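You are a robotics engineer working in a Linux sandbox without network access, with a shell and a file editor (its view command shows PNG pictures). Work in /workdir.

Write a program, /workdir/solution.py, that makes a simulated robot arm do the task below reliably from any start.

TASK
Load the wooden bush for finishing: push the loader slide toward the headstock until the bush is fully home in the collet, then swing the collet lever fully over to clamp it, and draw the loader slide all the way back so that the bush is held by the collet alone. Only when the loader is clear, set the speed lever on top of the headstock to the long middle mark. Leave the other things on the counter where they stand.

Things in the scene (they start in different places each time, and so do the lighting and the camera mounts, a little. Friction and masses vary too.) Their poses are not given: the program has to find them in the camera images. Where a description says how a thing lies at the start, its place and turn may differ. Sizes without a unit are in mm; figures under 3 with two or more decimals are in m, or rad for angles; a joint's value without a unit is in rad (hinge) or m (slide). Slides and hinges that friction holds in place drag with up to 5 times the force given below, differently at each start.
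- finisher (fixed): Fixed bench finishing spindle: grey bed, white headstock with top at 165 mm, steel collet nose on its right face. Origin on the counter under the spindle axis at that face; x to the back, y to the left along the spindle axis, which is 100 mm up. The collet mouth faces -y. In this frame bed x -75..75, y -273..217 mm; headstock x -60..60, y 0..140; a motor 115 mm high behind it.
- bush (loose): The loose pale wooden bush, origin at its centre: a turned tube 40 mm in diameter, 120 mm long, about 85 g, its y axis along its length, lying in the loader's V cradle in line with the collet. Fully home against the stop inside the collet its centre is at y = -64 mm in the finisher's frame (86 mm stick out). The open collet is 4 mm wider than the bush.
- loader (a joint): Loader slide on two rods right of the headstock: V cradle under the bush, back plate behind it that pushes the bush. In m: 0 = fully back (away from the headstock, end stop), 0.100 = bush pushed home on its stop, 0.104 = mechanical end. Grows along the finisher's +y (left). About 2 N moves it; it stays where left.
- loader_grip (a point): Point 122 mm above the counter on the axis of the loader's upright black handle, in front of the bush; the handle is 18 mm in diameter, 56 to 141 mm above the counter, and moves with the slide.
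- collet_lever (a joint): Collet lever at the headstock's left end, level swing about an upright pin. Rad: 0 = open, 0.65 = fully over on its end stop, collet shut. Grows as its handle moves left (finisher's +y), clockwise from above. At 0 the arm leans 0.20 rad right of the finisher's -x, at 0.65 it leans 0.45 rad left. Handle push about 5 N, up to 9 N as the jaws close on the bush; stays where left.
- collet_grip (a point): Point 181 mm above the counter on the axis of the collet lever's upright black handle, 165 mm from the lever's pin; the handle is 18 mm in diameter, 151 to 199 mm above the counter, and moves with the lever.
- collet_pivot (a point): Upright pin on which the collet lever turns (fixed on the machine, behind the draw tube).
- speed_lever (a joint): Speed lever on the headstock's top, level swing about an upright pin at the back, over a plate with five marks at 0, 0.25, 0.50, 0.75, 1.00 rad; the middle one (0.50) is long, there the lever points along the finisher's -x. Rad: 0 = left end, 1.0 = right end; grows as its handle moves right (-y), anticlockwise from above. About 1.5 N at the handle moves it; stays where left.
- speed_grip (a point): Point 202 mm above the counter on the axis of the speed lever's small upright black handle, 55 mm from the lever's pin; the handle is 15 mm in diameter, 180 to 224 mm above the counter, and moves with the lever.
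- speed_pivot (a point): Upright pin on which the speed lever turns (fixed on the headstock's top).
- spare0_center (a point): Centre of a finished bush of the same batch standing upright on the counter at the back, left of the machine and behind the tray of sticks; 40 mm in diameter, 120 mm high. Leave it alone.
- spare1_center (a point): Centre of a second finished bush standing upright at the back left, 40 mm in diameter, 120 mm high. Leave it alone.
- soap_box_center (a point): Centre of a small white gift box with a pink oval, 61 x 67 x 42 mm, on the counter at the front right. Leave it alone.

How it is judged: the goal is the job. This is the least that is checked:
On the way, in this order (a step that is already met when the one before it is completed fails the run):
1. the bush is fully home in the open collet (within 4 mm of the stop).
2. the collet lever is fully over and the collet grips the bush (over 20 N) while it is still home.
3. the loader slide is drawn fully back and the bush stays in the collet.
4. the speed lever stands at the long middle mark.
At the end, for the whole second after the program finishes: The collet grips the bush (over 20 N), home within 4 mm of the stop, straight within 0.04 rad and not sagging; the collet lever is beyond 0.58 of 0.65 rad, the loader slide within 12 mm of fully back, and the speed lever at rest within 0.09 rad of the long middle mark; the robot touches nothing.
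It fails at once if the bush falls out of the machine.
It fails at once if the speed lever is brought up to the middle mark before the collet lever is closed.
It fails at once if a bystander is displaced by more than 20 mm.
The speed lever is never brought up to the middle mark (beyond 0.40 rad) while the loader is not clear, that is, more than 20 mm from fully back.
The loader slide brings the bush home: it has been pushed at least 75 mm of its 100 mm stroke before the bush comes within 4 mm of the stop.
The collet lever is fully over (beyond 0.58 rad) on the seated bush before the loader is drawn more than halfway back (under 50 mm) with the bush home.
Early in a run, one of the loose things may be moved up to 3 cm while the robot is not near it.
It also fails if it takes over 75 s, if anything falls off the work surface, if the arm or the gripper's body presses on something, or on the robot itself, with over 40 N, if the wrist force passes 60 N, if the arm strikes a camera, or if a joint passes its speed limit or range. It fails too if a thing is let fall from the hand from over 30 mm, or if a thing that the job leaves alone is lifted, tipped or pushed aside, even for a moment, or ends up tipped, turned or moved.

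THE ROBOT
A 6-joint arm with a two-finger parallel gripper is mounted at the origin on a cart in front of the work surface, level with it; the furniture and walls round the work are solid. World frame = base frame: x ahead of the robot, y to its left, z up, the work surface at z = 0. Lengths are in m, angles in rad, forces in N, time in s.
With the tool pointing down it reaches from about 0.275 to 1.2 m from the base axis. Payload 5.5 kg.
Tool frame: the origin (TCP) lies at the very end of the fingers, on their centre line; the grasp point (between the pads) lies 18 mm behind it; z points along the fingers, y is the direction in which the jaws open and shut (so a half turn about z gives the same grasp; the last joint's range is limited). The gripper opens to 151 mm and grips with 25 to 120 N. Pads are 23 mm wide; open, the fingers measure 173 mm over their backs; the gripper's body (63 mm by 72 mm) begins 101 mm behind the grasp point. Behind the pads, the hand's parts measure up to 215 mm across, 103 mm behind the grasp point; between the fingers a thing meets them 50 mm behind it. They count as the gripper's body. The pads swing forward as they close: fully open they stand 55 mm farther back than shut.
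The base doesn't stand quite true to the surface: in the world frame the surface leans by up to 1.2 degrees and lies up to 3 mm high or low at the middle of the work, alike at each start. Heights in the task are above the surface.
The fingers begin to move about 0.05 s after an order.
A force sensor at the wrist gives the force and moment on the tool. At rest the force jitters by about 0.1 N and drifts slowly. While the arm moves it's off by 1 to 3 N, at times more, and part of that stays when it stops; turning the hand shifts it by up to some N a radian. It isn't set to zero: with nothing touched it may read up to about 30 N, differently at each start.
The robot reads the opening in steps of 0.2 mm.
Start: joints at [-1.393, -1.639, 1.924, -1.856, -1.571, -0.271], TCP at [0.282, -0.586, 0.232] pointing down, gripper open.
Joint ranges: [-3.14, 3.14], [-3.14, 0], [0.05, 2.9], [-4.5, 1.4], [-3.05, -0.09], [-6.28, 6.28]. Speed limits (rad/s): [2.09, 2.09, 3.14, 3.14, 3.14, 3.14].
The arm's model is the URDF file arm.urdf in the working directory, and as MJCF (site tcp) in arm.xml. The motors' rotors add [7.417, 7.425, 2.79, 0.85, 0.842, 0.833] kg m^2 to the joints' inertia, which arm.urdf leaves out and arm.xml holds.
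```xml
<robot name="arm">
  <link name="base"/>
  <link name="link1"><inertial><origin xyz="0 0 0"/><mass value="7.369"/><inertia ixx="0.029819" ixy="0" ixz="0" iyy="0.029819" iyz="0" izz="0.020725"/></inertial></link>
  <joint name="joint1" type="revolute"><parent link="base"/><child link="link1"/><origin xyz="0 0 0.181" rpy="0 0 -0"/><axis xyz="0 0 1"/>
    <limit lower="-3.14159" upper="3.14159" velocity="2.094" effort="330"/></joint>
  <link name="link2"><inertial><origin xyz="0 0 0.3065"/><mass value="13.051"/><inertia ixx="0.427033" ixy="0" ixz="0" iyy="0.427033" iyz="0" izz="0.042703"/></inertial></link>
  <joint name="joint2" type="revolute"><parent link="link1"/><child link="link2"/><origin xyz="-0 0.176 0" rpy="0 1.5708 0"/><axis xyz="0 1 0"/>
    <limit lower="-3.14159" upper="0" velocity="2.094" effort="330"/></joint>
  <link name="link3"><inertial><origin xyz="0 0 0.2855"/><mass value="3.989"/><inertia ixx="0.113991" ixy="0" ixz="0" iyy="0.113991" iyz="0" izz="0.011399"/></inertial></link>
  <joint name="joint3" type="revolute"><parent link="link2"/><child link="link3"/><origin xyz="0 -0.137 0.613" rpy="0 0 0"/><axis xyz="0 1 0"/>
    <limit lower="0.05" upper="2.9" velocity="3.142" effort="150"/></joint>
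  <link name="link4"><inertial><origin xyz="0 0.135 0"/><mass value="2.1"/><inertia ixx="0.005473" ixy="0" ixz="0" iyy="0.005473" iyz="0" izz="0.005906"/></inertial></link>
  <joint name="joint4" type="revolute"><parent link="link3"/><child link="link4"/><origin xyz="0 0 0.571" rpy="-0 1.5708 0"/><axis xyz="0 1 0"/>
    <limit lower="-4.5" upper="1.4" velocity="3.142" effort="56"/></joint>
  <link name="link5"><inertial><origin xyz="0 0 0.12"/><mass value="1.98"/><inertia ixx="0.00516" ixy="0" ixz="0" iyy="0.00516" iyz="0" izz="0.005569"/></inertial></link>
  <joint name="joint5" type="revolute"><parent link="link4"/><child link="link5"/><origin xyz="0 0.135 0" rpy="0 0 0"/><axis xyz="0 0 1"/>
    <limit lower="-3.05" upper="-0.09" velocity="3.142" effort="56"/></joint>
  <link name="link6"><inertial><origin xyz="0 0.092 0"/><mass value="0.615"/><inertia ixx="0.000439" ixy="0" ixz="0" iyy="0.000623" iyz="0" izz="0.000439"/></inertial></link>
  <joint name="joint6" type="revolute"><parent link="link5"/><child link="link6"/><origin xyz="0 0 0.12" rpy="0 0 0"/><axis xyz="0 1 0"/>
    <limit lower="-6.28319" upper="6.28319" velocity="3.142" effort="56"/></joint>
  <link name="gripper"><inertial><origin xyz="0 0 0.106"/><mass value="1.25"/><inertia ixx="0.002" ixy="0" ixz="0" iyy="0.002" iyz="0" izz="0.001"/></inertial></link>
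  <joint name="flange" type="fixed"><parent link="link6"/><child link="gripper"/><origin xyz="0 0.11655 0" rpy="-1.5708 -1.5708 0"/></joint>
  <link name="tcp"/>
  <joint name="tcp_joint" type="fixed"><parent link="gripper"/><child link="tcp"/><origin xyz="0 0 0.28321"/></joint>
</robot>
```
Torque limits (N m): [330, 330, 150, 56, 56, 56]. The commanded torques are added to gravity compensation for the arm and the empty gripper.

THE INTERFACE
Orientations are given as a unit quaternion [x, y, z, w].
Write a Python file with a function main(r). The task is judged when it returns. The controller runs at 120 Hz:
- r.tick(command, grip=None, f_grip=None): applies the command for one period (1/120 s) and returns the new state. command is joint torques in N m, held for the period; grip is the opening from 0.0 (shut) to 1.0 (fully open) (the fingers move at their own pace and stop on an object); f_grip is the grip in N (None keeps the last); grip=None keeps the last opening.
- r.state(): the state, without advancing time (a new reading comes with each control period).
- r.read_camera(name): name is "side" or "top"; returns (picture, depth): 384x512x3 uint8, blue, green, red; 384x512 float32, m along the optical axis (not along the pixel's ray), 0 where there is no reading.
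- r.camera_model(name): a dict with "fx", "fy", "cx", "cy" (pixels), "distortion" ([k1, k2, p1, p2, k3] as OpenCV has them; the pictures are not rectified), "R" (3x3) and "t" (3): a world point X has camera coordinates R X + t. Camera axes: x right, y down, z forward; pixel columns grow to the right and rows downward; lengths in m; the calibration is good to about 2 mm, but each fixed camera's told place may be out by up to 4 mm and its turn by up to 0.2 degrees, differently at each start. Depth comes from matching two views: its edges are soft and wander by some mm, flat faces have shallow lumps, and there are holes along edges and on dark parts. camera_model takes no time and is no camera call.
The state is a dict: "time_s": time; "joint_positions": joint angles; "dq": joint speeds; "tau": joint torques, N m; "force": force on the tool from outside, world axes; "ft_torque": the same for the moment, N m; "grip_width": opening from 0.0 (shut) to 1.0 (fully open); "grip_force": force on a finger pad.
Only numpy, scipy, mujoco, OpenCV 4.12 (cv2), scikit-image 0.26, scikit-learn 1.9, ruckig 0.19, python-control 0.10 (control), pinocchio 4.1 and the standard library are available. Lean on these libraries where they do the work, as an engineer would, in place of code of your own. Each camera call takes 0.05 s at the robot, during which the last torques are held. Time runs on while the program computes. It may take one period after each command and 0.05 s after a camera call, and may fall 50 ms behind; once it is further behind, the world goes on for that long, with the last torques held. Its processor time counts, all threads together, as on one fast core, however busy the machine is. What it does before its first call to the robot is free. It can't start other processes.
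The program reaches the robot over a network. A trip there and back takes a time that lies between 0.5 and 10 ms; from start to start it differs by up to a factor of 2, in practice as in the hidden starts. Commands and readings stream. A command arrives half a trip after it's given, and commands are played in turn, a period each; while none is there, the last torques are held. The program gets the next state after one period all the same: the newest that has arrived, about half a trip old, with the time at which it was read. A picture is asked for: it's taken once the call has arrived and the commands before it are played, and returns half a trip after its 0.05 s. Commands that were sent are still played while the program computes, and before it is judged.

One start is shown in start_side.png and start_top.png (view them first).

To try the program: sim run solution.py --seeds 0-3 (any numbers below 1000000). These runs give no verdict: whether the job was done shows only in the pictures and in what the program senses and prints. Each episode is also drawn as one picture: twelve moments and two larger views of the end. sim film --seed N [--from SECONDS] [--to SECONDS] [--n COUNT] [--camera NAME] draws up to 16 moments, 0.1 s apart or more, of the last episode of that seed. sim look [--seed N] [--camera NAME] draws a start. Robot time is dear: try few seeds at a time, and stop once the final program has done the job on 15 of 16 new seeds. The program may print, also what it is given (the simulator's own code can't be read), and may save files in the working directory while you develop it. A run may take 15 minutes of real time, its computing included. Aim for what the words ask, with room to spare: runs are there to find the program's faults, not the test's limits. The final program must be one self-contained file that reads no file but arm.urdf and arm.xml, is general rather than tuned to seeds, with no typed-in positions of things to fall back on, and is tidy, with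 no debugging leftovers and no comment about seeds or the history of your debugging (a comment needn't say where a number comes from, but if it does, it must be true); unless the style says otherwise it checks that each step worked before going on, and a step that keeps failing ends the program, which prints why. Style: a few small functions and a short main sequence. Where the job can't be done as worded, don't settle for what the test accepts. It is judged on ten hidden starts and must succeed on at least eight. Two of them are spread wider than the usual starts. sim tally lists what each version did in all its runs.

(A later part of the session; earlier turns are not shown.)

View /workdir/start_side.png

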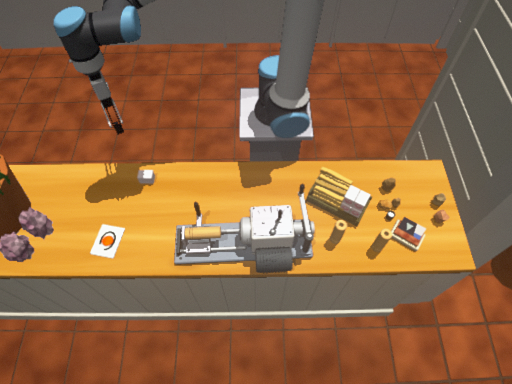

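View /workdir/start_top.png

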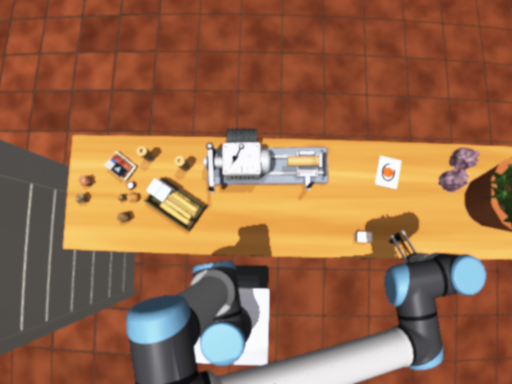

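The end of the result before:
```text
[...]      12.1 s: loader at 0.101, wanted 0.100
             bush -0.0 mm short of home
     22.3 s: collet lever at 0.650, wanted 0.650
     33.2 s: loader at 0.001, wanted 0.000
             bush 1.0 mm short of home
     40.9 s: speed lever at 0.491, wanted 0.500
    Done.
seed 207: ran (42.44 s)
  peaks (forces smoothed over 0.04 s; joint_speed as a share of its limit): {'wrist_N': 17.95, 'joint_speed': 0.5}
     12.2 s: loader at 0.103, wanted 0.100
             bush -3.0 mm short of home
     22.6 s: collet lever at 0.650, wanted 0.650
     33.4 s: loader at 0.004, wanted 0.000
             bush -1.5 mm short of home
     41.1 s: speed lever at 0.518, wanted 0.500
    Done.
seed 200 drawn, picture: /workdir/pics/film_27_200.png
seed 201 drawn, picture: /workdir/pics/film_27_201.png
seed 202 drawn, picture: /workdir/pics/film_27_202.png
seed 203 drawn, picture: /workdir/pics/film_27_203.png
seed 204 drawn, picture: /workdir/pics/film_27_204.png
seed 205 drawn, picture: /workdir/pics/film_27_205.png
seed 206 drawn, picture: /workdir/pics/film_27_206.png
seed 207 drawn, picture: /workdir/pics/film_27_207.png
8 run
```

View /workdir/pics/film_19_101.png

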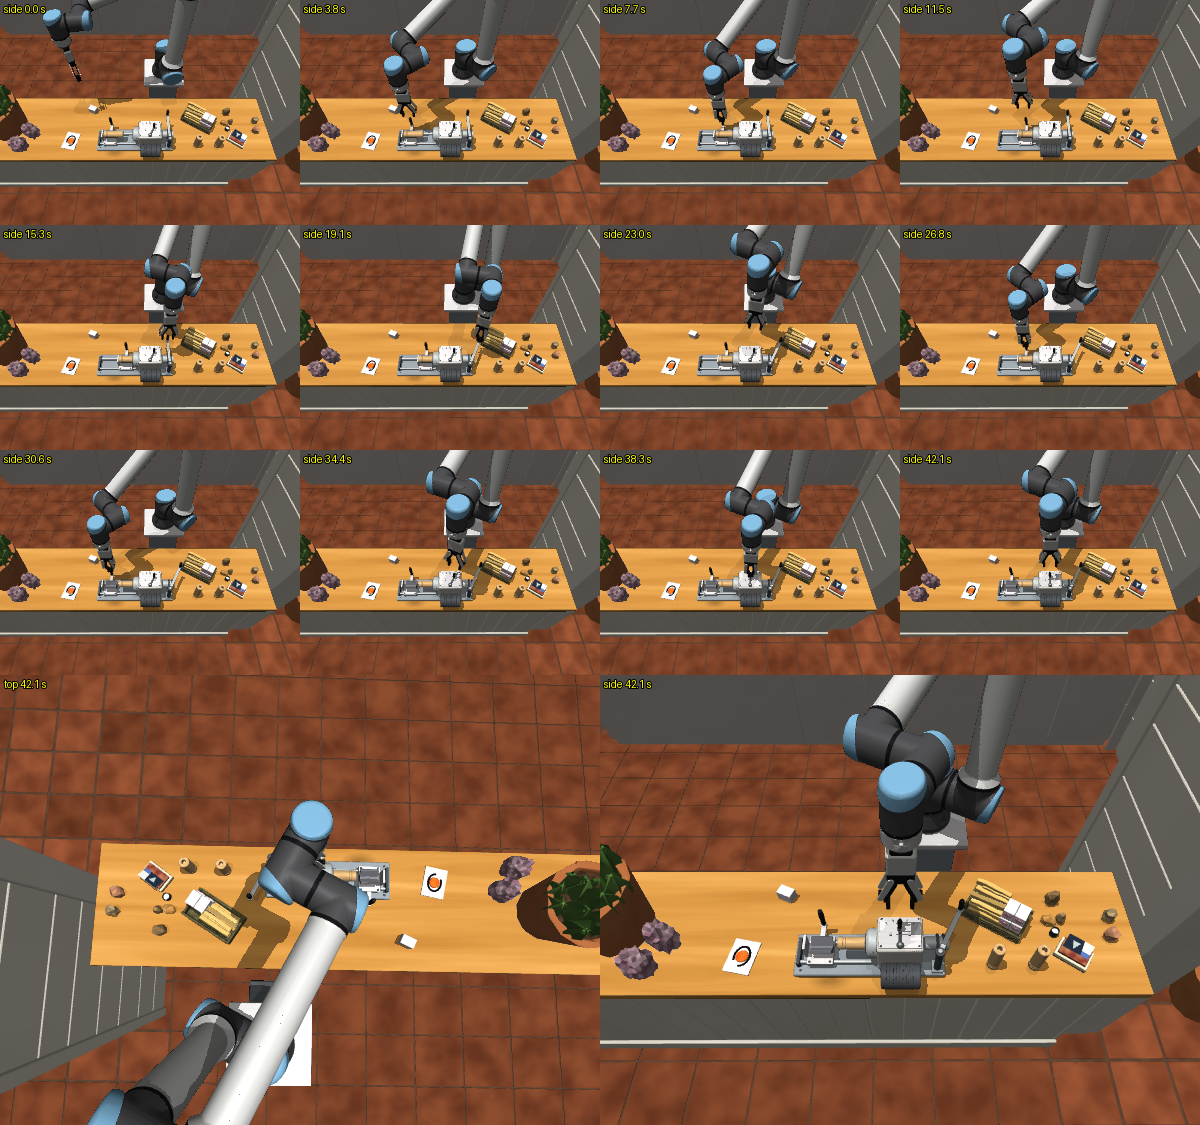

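```bash
cd /workdir; sim run solution.py --seeds 208-215 | grep -v printed; sim tally; cat solution.py
```

```text
seed 208: ran (42.18 s)
  peaks (forces smoothed over 0.04 s; joint_speed as a share of its limit): {'wrist_N': 20.2, 'joint_speed': 0.45}
     11.9 s: loader at 0.101, wanted 0.100
             bush -0.5 mm short of home
     22.1 s: collet lever at 0.645, wanted 0.650
     32.8 s: loader at 0.001, wanted 0.000
             bush -0.0 mm short of home
     40.8 s: speed lever at 0.509, wanted 0.500
    Done.
seed 209: ran (42.63 s)
  peaks (forces smoothed over 0.04 s; joint_speed as a share of its limit): {'wrist_N': 18.89, 'joint_speed': 0.48}
     12.1 s: loader at 0.100, wanted 0.100
             bush -0.5 mm short of home
     22.5 s: collet lever at 0.645, wanted 0.650
     33.4 s: loader at 0.002, wanted 0.000
             bush -0.5 mm short of home
     41.3 s: speed lever at 0.518, wanted 0.500
    Done.
seed 210: ran (42.68 s)
  peaks (forces smoothed over 0.04 s; joint_speed as a share of its limit): {'wrist_N': 20.76, 'joint_speed': 0.48}
     12.3 s: loader at 0.104, wanted 0.100
             bush -4.0 mm short of home
     22.7 s: collet lever at 0.650, wanted 0.650
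     33.4 s: loader at 0.004, wanted 0.000
             bush -3.5 mm short of home
     41.3 s: speed lever at 0.482, wanted 0.500
    Done.
seed 211: ran (42.67 s)
  peaks (forces smoothed over 0.04 s; joint_speed as a share of its limit): {'wrist_N': 18.52, 'joint_speed': 0.49}
     12.0 s: loader at 0.101, wanted 0.100
             bush -1.0 mm short of home
     22.7 s: collet lever at 0.650, wanted 0.650
     33.5 s: loader at 0.002, wanted 0.000
             bush -0.5 mm short of home
     41.3 s: speed lever at 0.500, wanted 0.500
    Done.
seed 212: ran (42.46 s)
  peaks (forces smoothed over 0.04 s; joint_speed as a share of its limit): {'wrist_N': 18.45, 'joint_speed': 0.46}
     12.1 s: loader at 0.101, wanted 0.100
             bush -1.0 mm short of home
     22.5 s: collet lever at 0.650, wanted 0.650
     33.3 s: loader at 0.002, wanted 0.000
             bush -1.0 mm short of home
     41.1 s: speed lever at 0.500, wanted 0.500
    Done.
seed 213: ran (42.87 s)
  peaks (forces smoothed over 0.04 s; joint_speed as a share of its limit): {'wrist_N': 17.58, 'joint_speed': 0.5}
     11.9 s: loader at 0.102, wanted 0.100
             bush -2.0 mm short of home
     22.6 s: collet lever at 0.650, wanted 0.650
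     33.5 s: loader at 0.003, wanted 0.000
             bush -0.5 mm short of home
     41.5 s: speed lever at 0.518, wanted 0.500
    Done.
seed 214: ran (42.42 s)
  peaks (forces smoothed over 0.04 s; joint_speed as a share of its limit): {'wrist_N': 17.62, 'joint_speed': 0.46}
     12.0 s: loader at 0.101, wanted 0.100
             bush -1.0 mm short of home
     22.4 s: collet lever at 0.650, wanted 0.650
     33.3 s: loader at 0.001, wanted 0.000
             bush -0.5 mm short of home
     41.1 s: speed lever at 0.491, wanted 0.500
    Done.
seed 215: ran (42.01 s)
  peaks (forces smoothed over 0.04 s; joint_speed as a share of its limit): {'wrist_N': 19.49, 'joint_speed': 0.46}
     11.9 s: loader at 0.102, wanted 0.100
             bush -1.0 mm short of home
     21.9 s: collet lever at 0.645, wanted 0.650
     32.7 s: loader at 0.003, wanted 0.000
             bush -1.5 mm short of home
     40.7 s: speed lever at 0.509, wanted 0.500
    Done.
seed 208 drawn, picture: /workdir/pics/film_35_208.png
seed 209 drawn, picture: /workdir/pics/film_35_209.png
seed 210 drawn, picture: /workdir/pics/film_35_210.png
seed 211 drawn, picture: /workdir/pics/film_35_211.png
seed 212 drawn, picture: /workdir/pics/film_35_212.png
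seed 213 drawn, picture: /workdir/pics/film_35_213.png
seed 214 drawn, picture: /workdir/pics/film_35_214.png
seed 215 drawn, picture: /workdir/pics/film_35_215.png
8 run
version 1, cap.py: 6 runs, on seeds 0-5; peak wrist force 0 N, highest fall 0 mm, largest shift of a thing to be left alone 0 mm
version 2, dev.py: 1 runs, on seeds 0; peak wrist force 21 N, highest fall 0 mm, largest shift of a thing to be left alone 0 mm
version 3, dev.py: 4 runs, on seeds 1-4; peak wrist force 28 N, highest fall 0 mm, largest shift of a thing to be left alone 0 mm
version 4, solution.py: 8 runs, on seeds 100-107; peak wrist force 24 N, highest fall 0 mm, largest shift of a thing to be left alone 0 mm
version 5, solution.py as it stands: 16 runs, on seeds 200-215; peak wrist force 21 N, highest fall 0 mm, largest shift of a thing to be left alone 0 mm
"""Load the bush: loader in, collet shut, loader back, speed lever to the middle mark.

Both cameras locate the finisher. Each handle is gripped from above and led along its
joint's path, yielding sideways to the wrist force. End stops are found by feel, and the
side camera checks every step.
"""
from dataclasses import dataclass

import cv2
import mujoco
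import numpy as np
from scipy import ndimage, optimize
from scipy.spatial.transform import Rotation

DT = 1 / 120
KP, KD, KI = 400.0, 34.0, 1200.0    # joint servo, per unit inertia
TRAVEL_HEIGHT = 0.30                # fingertips clear every handle, also in the side view
OPEN, GRIP_FORCE = 0.36, 50.0
STOP_PUSH = 12.0                    # N over the running drag that marks an end stop
MAX_WRIST = 52.0                    # N in any direction
TRIES = 3

# Everything below is in the finisher's frame.
BED_TOP, HEAD_TOP, BUSH_END_HOME = 0.020, 0.165, -0.124
EDGES = [  # from, to, outward normal
    ((.075, -.26, BED_TOP), (.075, -.05, BED_TOP), (1, 0, 0)),
    ((-.075, -.26, BED_TOP), (-.075, -.21, BED_TOP), (-1, 0, 0)),
    ((-.075, -.10, BED_TOP), (-.075, -.05, BED_TOP), (-1, 0, 0)),
    ((.06, .01, HEAD_TOP), (.06, .13, HEAD_TOP), (1, 0, 0)),
    ((-.06, .01, HEAD_TOP), (-.06, .13, HEAD_TOP), (-1, 0, 0)),
    ((-.05, 0, HEAD_TOP), (.05, 0, HEAD_TOP), (0, -1, 0)),
    ((-.05, .14, HEAD_TOP), (.05, .14, HEAD_TOP), (0, 1, 0)),
]


class Failure(Exception):
    """The job cannot go on; the message says why."""


@dataclass
class Handle:
    """Upright handle on a slide (arm = 0) or on a lever. The jaws shut along its path."""
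    name: str
    origin: tuple       # slide: the handle at 0; lever: the pin
    heights: tuple      # bottom, top
    stroke: float
    max_push: float     # N
    arm: float = 0.0
    lean: float = 0.0   # the lever's turn from -x at 0, anticlockwise
    sense: int = 1      # +1 if the lever's value grows anticlockwise

    @property
    def scale(self):
        """Handle travel per unit of the joint's value."""
        return self.arm or 1.0

    def pose(self, value):
        """Fingertip x, y, z and hand yaw that hold the handle at this joint value."""
        x, y = self.origin
        z = self.heights[1] - 0.034
        if not self.arm:
            return np.array([x, y + value, z, 0.0])
        turn = self.lean + self.sense * value
        return np.array([x - self.arm * np.cos(turn), y - self.arm * np.sin(turn), z, turn])

    def tangent(self, value):
        step = self.pose(value + 1e-4)[:3] - self.pose(value - 1e-4)[:3]
        return step / np.linalg.norm(step)


LOADER = Handle("loader", (-0.095, -0.186), (0.056, 0.141), 0.104, 30)
COLLET = Handle("collet lever", (0.051, 0.189), (0.151, 0.199), 0.65, 48, arm=0.165, lean=0.2, sense=-1)
SPEED = Handle("speed lever", (0.042, 0.070), (0.180, 0.224), 1.0, 20, arm=0.055, lean=-0.5)


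# ---------------------------------------------------------------- vision

class Frame:
    """The finisher's frame, from its place and yaw on the counter z = plane . (x, y, 1)."""

    def __init__(self, plane, place):
        self.plane, self.place = plane, place
        x, y, yaw = place
        self.origin = np.array([x, y, plane @ [x, y, 1]])
        tilt = Rotation.align_vectors([-plane[0], -plane[1], 1], [0, 0, 1])[0]
        self.R = (tilt * Rotation.from_euler("z", yaw)).as_matrix()

    def to_world(self, points):
        return points @ self.R.T + self.origin


class Camera:
    def __init__(self, r, name):
        self.r, self.name = r, name
        m = r.camera_model(name)
        self.K = np.array([[m["fx"], 0, m["cx"]], [0, m["fy"], m["cy"]], [0, 0, 1]])
        self.R, self.t, self.distortion = (np.array(m[k], float) for k in ("R", "t", "distortion"))

    def shoot(self):
        picture, self.depth = self.r.read_camera(self.name)
        self.picture = picture.astype(np.float32)

    def cloud(self):
        """World point of every pixel; one without a reading lands at the camera."""
        v, u = np.indices(self.depth.shape, dtype=np.float32)
        rays = cv2.undistortPoints(np.dstack([u, v]).reshape(-1, 1, 2), self.K, self.distortion)
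        rays = np.dstack([rays.reshape(*u.shape, 2), np.ones_like(u)])
        return (rays * self.depth[..., None] - self.t) @ self.R

    def sample(self, image, points):
        """Values of a one-channel image where the world points appear."""
        uv = cv2.projectPoints(points.reshape(-1, 3), cv2.Rodrigues(self.R)[0], self.t,
                               self.K, self.distortion)[0][:, 0]
        values = ndimage.map_coordinates(image, uv.T[::-1], order=1, mode="nearest")
        return values.reshape(points.shape[:-1])


def fit_counter(cloud):
    points = cloud[(abs(cloud[..., 2]) < 0.04) & (cloud[..., 0] > 0.3)][::5]
    A = np.c_[points[:, :2], np.ones(len(points))]
    keep = np.ones(len(points), bool)
    for tolerance in (0.015, 0.008, 0.005, 0.005, 0.005):
        plane = np.linalg.lstsq(A[keep], points[keep, 2], rcond=None)[0]
        keep = abs(A @ plane - points[:, 2]) < tolerance
    return plane


def rough_place(cloud, plane):
    """Place from the headstock's flat top, yaw from the bush's bearing, both in depth."""
    height = cloud[..., 2] - cloud[..., :2] @ plane[:2] - plane[2]
    labels, count = ndimage.label(ndimage.binary_opening(abs(height - HEAD_TOP) < 0.012, iterations=2))
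    boxes = [cv2.minAreaRect(cloud[labels == i + 1, :2].astype(np.float32)) for i in range(count)]
    misfits = [abs(np.sort(size) - [0.12, 0.14]).sum() for _, size, _ in boxes]
    if min(misfits, default=1) > 0.05:
        raise Failure("the headstock is not in view")
    centre = np.array(boxes[np.argmin(misfits)][0])
    d = cloud[abs(height - 0.11) < 0.02, :2] - centre
    distance = np.linalg.norm(d, axis=1)
    d = d[(distance > 0.15) & (distance < 0.32) & (d[:, 1] < -abs(d[:, 0]))]
    if len(d) < 30:
        raise Failure("there is no bush in the loader")
    yaw = np.median(np.arctan2(d[:, 0], -d[:, 1]))
    return np.r_[centre + 0.07 * np.array([np.sin(yaw), -np.cos(yaw)]), yaw]


def find_finisher(camera):
    """Refine the rough place until the model's edges lie on steps in the blue channel."""
    camera.shoot()
    cloud = camera.cloud()
    plane = fit_counter(cloud)
    start = rough_place(cloud, plane)
    blue = ndimage.gaussian_filter(camera.picture[..., 0], 0.7)
    sides = np.array([np.vstack([np.linspace(a, b, 25) + side * np.array(normal) for a, b, normal in EDGES])
                      for side in (0.003, -0.003)])

    def cost(place):
        outside, inside = camera.sample(blue, Frame(plane, place).to_world(sides))
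        return np.mean(outside - inside)

    simplex = start + np.vstack([np.zeros(3), np.diag([0.004, 0.004, 0.03])])
    fit = optimize.minimize(cost, start, method="Nelder-Mead",
                            options=dict(initial_simplex=simplex, xatol=2e-4, fatol=0.05))
    return Frame(plane, fit.x)


class Eyes:
    """Finds the finisher with both cameras, then reads its state with the side one."""

    def __init__(self, r):
        self.side = Camera(r, "side")
        for _ in range(TRIES):
            self.seen, other = find_finisher(self.side), find_finisher(Camera(r, "top"))
            if np.all(abs(self.seen.place - other.place) < [0.025, 0.025, 0.05]):
                self.frame = Frame((self.seen.plane + other.plane) / 2, (self.seen.place + other.place) / 2)
                return
        raise Failure("the cameras disagree on where the finisher stands")

    def joint(self, handle):
        """The joint value at which the handle's axis covers the darkest pixels."""
        self.side.shoot()
        margin = 0.02 / handle.scale
        values = np.arange(-margin, handle.stroke + margin, 0.0005 / handle.scale)
        low, high = handle.heights
        points = np.array([np.linspace((x, y, low + 0.005), (x, y, high - 0.003), 12)
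                           for x, y, _, _ in map(handle.pose, values)])
        light = self.side.sample(self.side.picture.max(axis=2), self.seen.to_world(points))
        light = ndimage.gaussian_filter1d(np.log(light + 20).mean(axis=1), 8)
        if light.min() > np.median(light) - 0.25:
            raise Failure(f"the {handle.name}'s handle is not in view")
        return np.clip(values[light.argmin()], 0, handle.stroke)

    def bush_gap(self):
        """How far the bush's outer end, where the wood colour stops, is short of home."""
        self.side.shoot()
        blue, _, red = self.side.picture.transpose(2, 0, 1)
        ys = np.arange(-0.25, -0.09, 0.0005)
        points = np.array([[[x, y, 0.1 + np.sqrt(0.02**2 - x**2)] for x in (0.004, 0.008, 0.012)] for y in ys])
        wood = self.side.sample((red - blue) / (red + blue + 1), self.seen.to_world(points)).mean(axis=1)
        return BUSH_END_HOME - ys[ndimage.gaussian_filter1d(wood, 5, order=1).argmax()]


# ---------------------------------------------------------------- motion

class Arm:
    """Servoes the downward hand to poses (x, y, z, yaw) in the finisher's frame."""

    def __init__(self, r, model, frame):
        self.r, self.model, self.data, self.frame = r, model, mujoco.MjData(model), frame
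        self.state = r.state()
        self.zero, self.force = np.zeros(3), np.zeros(3)
        self.relax()

    def relax(self):
        """Make the present pose the reference, so that the servo pushes on nothing."""
        self.q, self.dq, self.integral = np.array(self.state["joint_positions"]), np.zeros(6), np.zeros(6)
        R = self.kinematics(self.q)[1]
        jaws = self.frame.R.T @ R[:, 1]
        self.flip = np.sign(jaws[1])
        self.pose = np.r_[self.tip(), np.arctan(-jaws[0] / jaws[1])]
        self.lean = Rotation.from_matrix(R @ self.attitude(self.pose[3]).T).as_rotvec()

    def shift_frame(self, shift):
        """Correct the frame's origin without moving the hand."""
        self.frame.origin += self.frame.R @ shift
        self.pose = self.pose - np.r_[shift, 0]

    def kinematics(self, q):
        self.data.qpos[:] = q
        mujoco.mj_fwdPosition(self.model, self.data)
        return self.data.site_xpos[0].copy(), self.data.site_xmat[0].reshape(3, 3).copy()

    def attitude(self, yaw):
        return self.frame.R @ Rotation.from_euler("z", yaw).as_matrix() @ np.diag([-self.flip, self.flip, -1])

    def tip(self):
        return self.frame.R.T @ (self.kinematics(self.state["joint_positions"])[0] - self.frame.origin)

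    def step(self, pose, grip=None):
        """One period: a Newton step of inverse kinematics, then computed torque."""
        self.pose = pose
        self.lean *= 0.97    # any tilt of the hand against the counter fades out
        goal = Rotation.from_rotvec(self.lean).as_matrix() @ self.attitude(pose[3])
        position, R = self.kinematics(self.q)
        J = np.zeros((6, 6))
        mujoco.mj_jacSite(self.model, self.data, J[:3], J[3:], 0)
        miss = np.r_[self.frame.to_world(pose[:3]) - position, Rotation.from_matrix(goal @ R.T).as_rotvec()]
        dq = np.linalg.solve(J, miss) / DT
        error = self.q - self.state["joint_positions"]
        self.integral += KI * error * DT
        self.data.qvel[:] = dq
        self.data.qacc[:] = (np.clip((dq - self.dq) / DT, -8, 8) + KP * error + self.integral
                             + KD * (self.dq - self.state["dq"]))
        mujoco.mj_comVel(self.model, self.data)
        torque = np.zeros(6)
        mujoco.mj_rne(self.model, self.data, 1, torque)
        torque += self.model.dof_armature * self.data.qacc
        self.q, self.dq = self.q + dq * DT, dq
        self.state = self.r.tick(torque, grip, GRIP_FORCE)
        self.force += 0.3 * (self.frame.R.T @ self.state["force"] - self.zero - self.force)

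    def hold(self, seconds, grip=None, compliant=False):
        """Stay in place or, if compliant, drift until the wrist is unloaded."""
        for _ in range(round(seconds / DT)):
            self.step(self.pose + compliant * give_way(self.force), grip)

    def tare(self):
        self.hold(0.25)
        self.zero, self.force = self.zero + self.force, np.zeros(3)

    def move(self, goal, grip=None, guarded=False):
        """Straight minimum-jerk move; a guarded one gives up if the hand touches something."""
        start = self.pose
        seconds = 0.3 + max(1.9 * np.sqrt(np.linalg.norm(goal[:3] - start[:3])), abs(goal[3] - start[3]))
        for u in np.linspace(0, 1, round(seconds * (1.5 if guarded else 1) / DT)):
            self.step(start + (goal - start) * u**3 * (10 - 15 * u + 6 * u**2), grip)
            if guarded and np.linalg.norm(self.force) > 15:
                return False
        return True

    def rise(self):
        self.move(np.r_[self.pose[:2], TRAVEL_HEIGHT, self.pose[3]])
        self.hold(0.2)


def give_way(force):
    """Pose change over one period that eases this force."""
    return np.r_[np.clip(force - np.clip(force, -1.5, 1.5), -15, 15) * 0.0012 * DT, 0]


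def take(arm, handle, value):
    """Come down over the handle and shut the jaws on it; True if it is held."""
    pose = handle.pose(value)
    arm.move(np.r_[pose[:2], TRAVEL_HEIGHT, pose[3]], OPEN)
    arm.tare()
    if not arm.move(pose, guarded=True):
        return False
    arm.tare()
    arm.hold(0.9, grip=0.0, compliant=True)
    return 0.035 < arm.state["grip_width"] < 0.17


def release(arm):
    """Unload the handle, let go and rise; returns where the fingertips were."""
    arm.relax()
    arm.hold(0.4, compliant=True)
    tip = arm.tip()
    arm.hold(0.4, grip=OPEN)
    arm.rise()
    return tip


def lead(arm, handle, value, goal, stop_push):
    """Lead the held handle to the goal or, given stop_push, on until a stop is felt there."""
    way = np.sign(goal - value)
    offset = arm.pose - handle.pose(value)
    end, heading = handle.pose(goal)[:3], way * handle.tangent(goal)
    speed = drag = 0.0
    while True:
        left = heading @ (end - arm.tip())
        tangent = way * handle.tangent(value)
        push = -arm.force @ tangent
        if left > 0.008:
            drag = push
        arrived = (push > drag + stop_push or left < -0.015) if stop_push else left < 0
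        if arrived or push > handle.max_push or np.linalg.norm(arm.force) > MAX_WRIST:
            return
        speed = min(speed + 0.1 * DT, np.clip(2 * (left - 0.004), 0.01, 0.04))
        value += way * speed * DT / handle.scale
        offset += give_way(arm.force + push * tangent)
        arm.step(handle.pose(value) + offset)


def operate(arm, eyes, handle, goal, tolerance, stop_push=0.0):
    """Set one joint, and try again, more firmly, until the camera confirms it."""
    value = eyes.joint(handle)
    for attempt in range(1, TRIES + 1):
        held = take(arm, handle, value)
        if held:
            lead(arm, handle, value, goal, attempt * stop_push)
        tip = release(arm)
        value = eyes.joint(handle)
        print(f"{arm.state['time_s']:5.1f} s: {handle.name} at {value:.3f}, wanted {goal:.3f}")
        if held:    # felt place against seen place: the camera's offset along the jaws
            tangent = handle.tangent(value)
            arm.shift_frame(tangent * np.clip(tangent @ (tip - handle.pose(value)[:3]), -0.008, 0.008))
        if abs(value - goal) < tolerance:
            return
    raise Failure(f"the {handle.name} stays at {value:.3f} and does not reach {goal:.3f}")


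def check_bush(eyes):
    gap = eyes.bush_gap()
    print(f"         bush {1000 * gap:.1f} mm short of home")
    if not -0.008 < gap < 0.004:    # a little beyond the stop is only reading error
        raise Failure("the bush is not home in the collet")


def main(r):
    model = mujoco.MjModel.from_xml_path("arm.xml")
    model.opt.gravity[:] = 0    # the robot compensates gravity itself
    try:
        eyes = Eyes(r)
        arm = Arm(r, model, eyes.frame)
        arm.rise()
        operate(arm, eyes, LOADER, 0.100, 0.005, STOP_PUSH)
        check_bush(eyes)
        operate(arm, eyes, COLLET, 0.65, 0.035, STOP_PUSH)
        operate(arm, eyes, LOADER, 0.0, 0.006, STOP_PUSH)
        check_bush(eyes)
        operate(arm, eyes, SPEED, 0.5, 0.04)
        print("Done.")
    except Failure as why:
        print("Stopped:", why)
```

```bash
cd /workdir; python3 - <<'E'
import cv2,numpy as np
t=[]
for s in range(200,216):
    a=cv2.imread('pics/film_%d_%d.png'%(27 if s<208 else 35,s))[675:,600:]
    c=cv2.resize(a[205:345,170:420],None,fx=2,fy=2,interpolation=cv2.INTER_CUBIC);cv2.putText(c,str(s),(5,20),0,.7,(255,255,255),2);t.append(c)
cv2.imwrite('ends.png',np.vstack([np.hstack(t[i:i+4]) for i in range(0,16,4)]))
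a=cv2.imread('pics/film_35_210.png')[675:,600:]
cv2.imwrite('e210.png',cv2.resize(a[205:345,170:420],None,fx=6,fy=6,interpolation=cv2.INTER_CUBIC))
E
```

View /workdir/ends.png

View /workdir/e210.png

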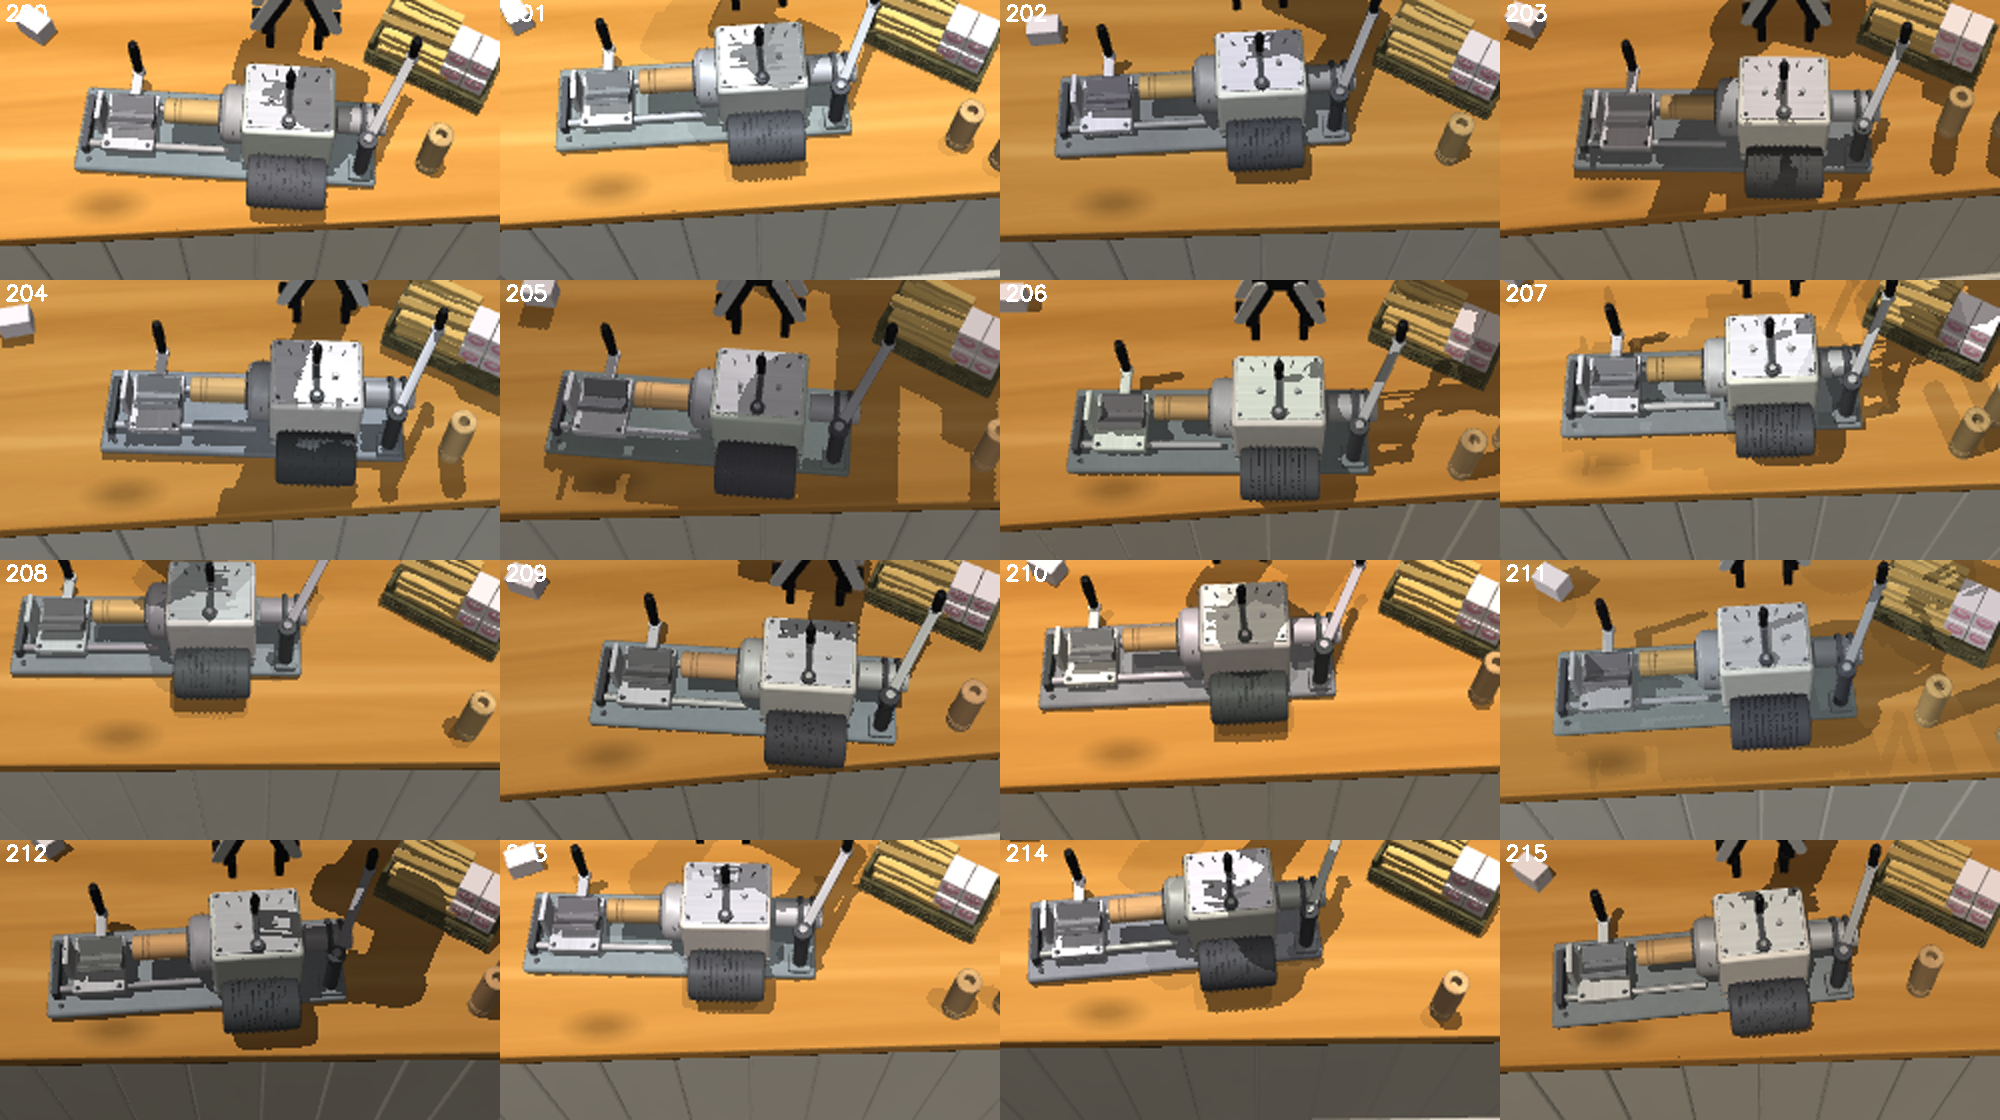

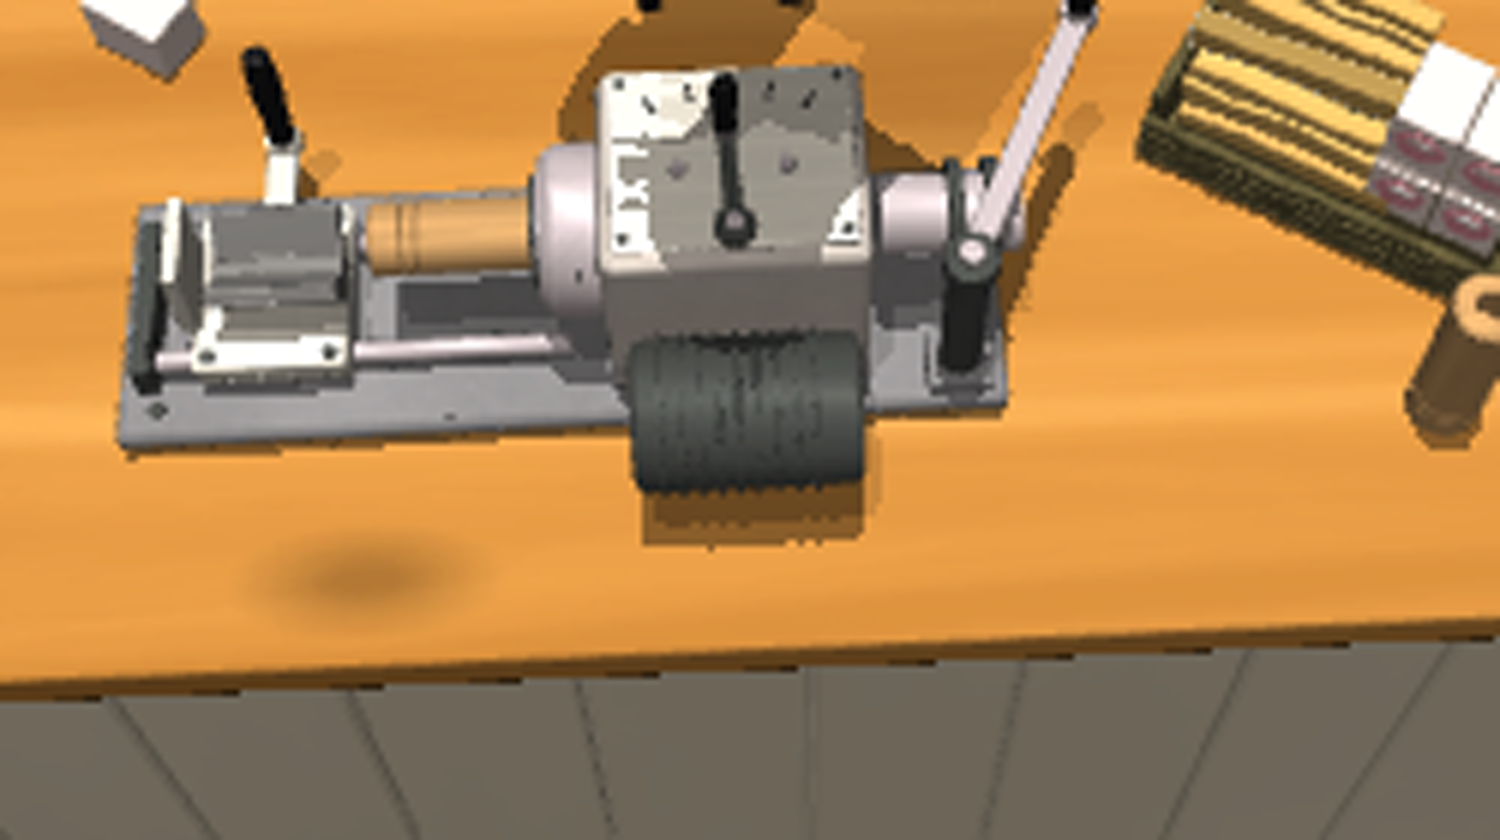

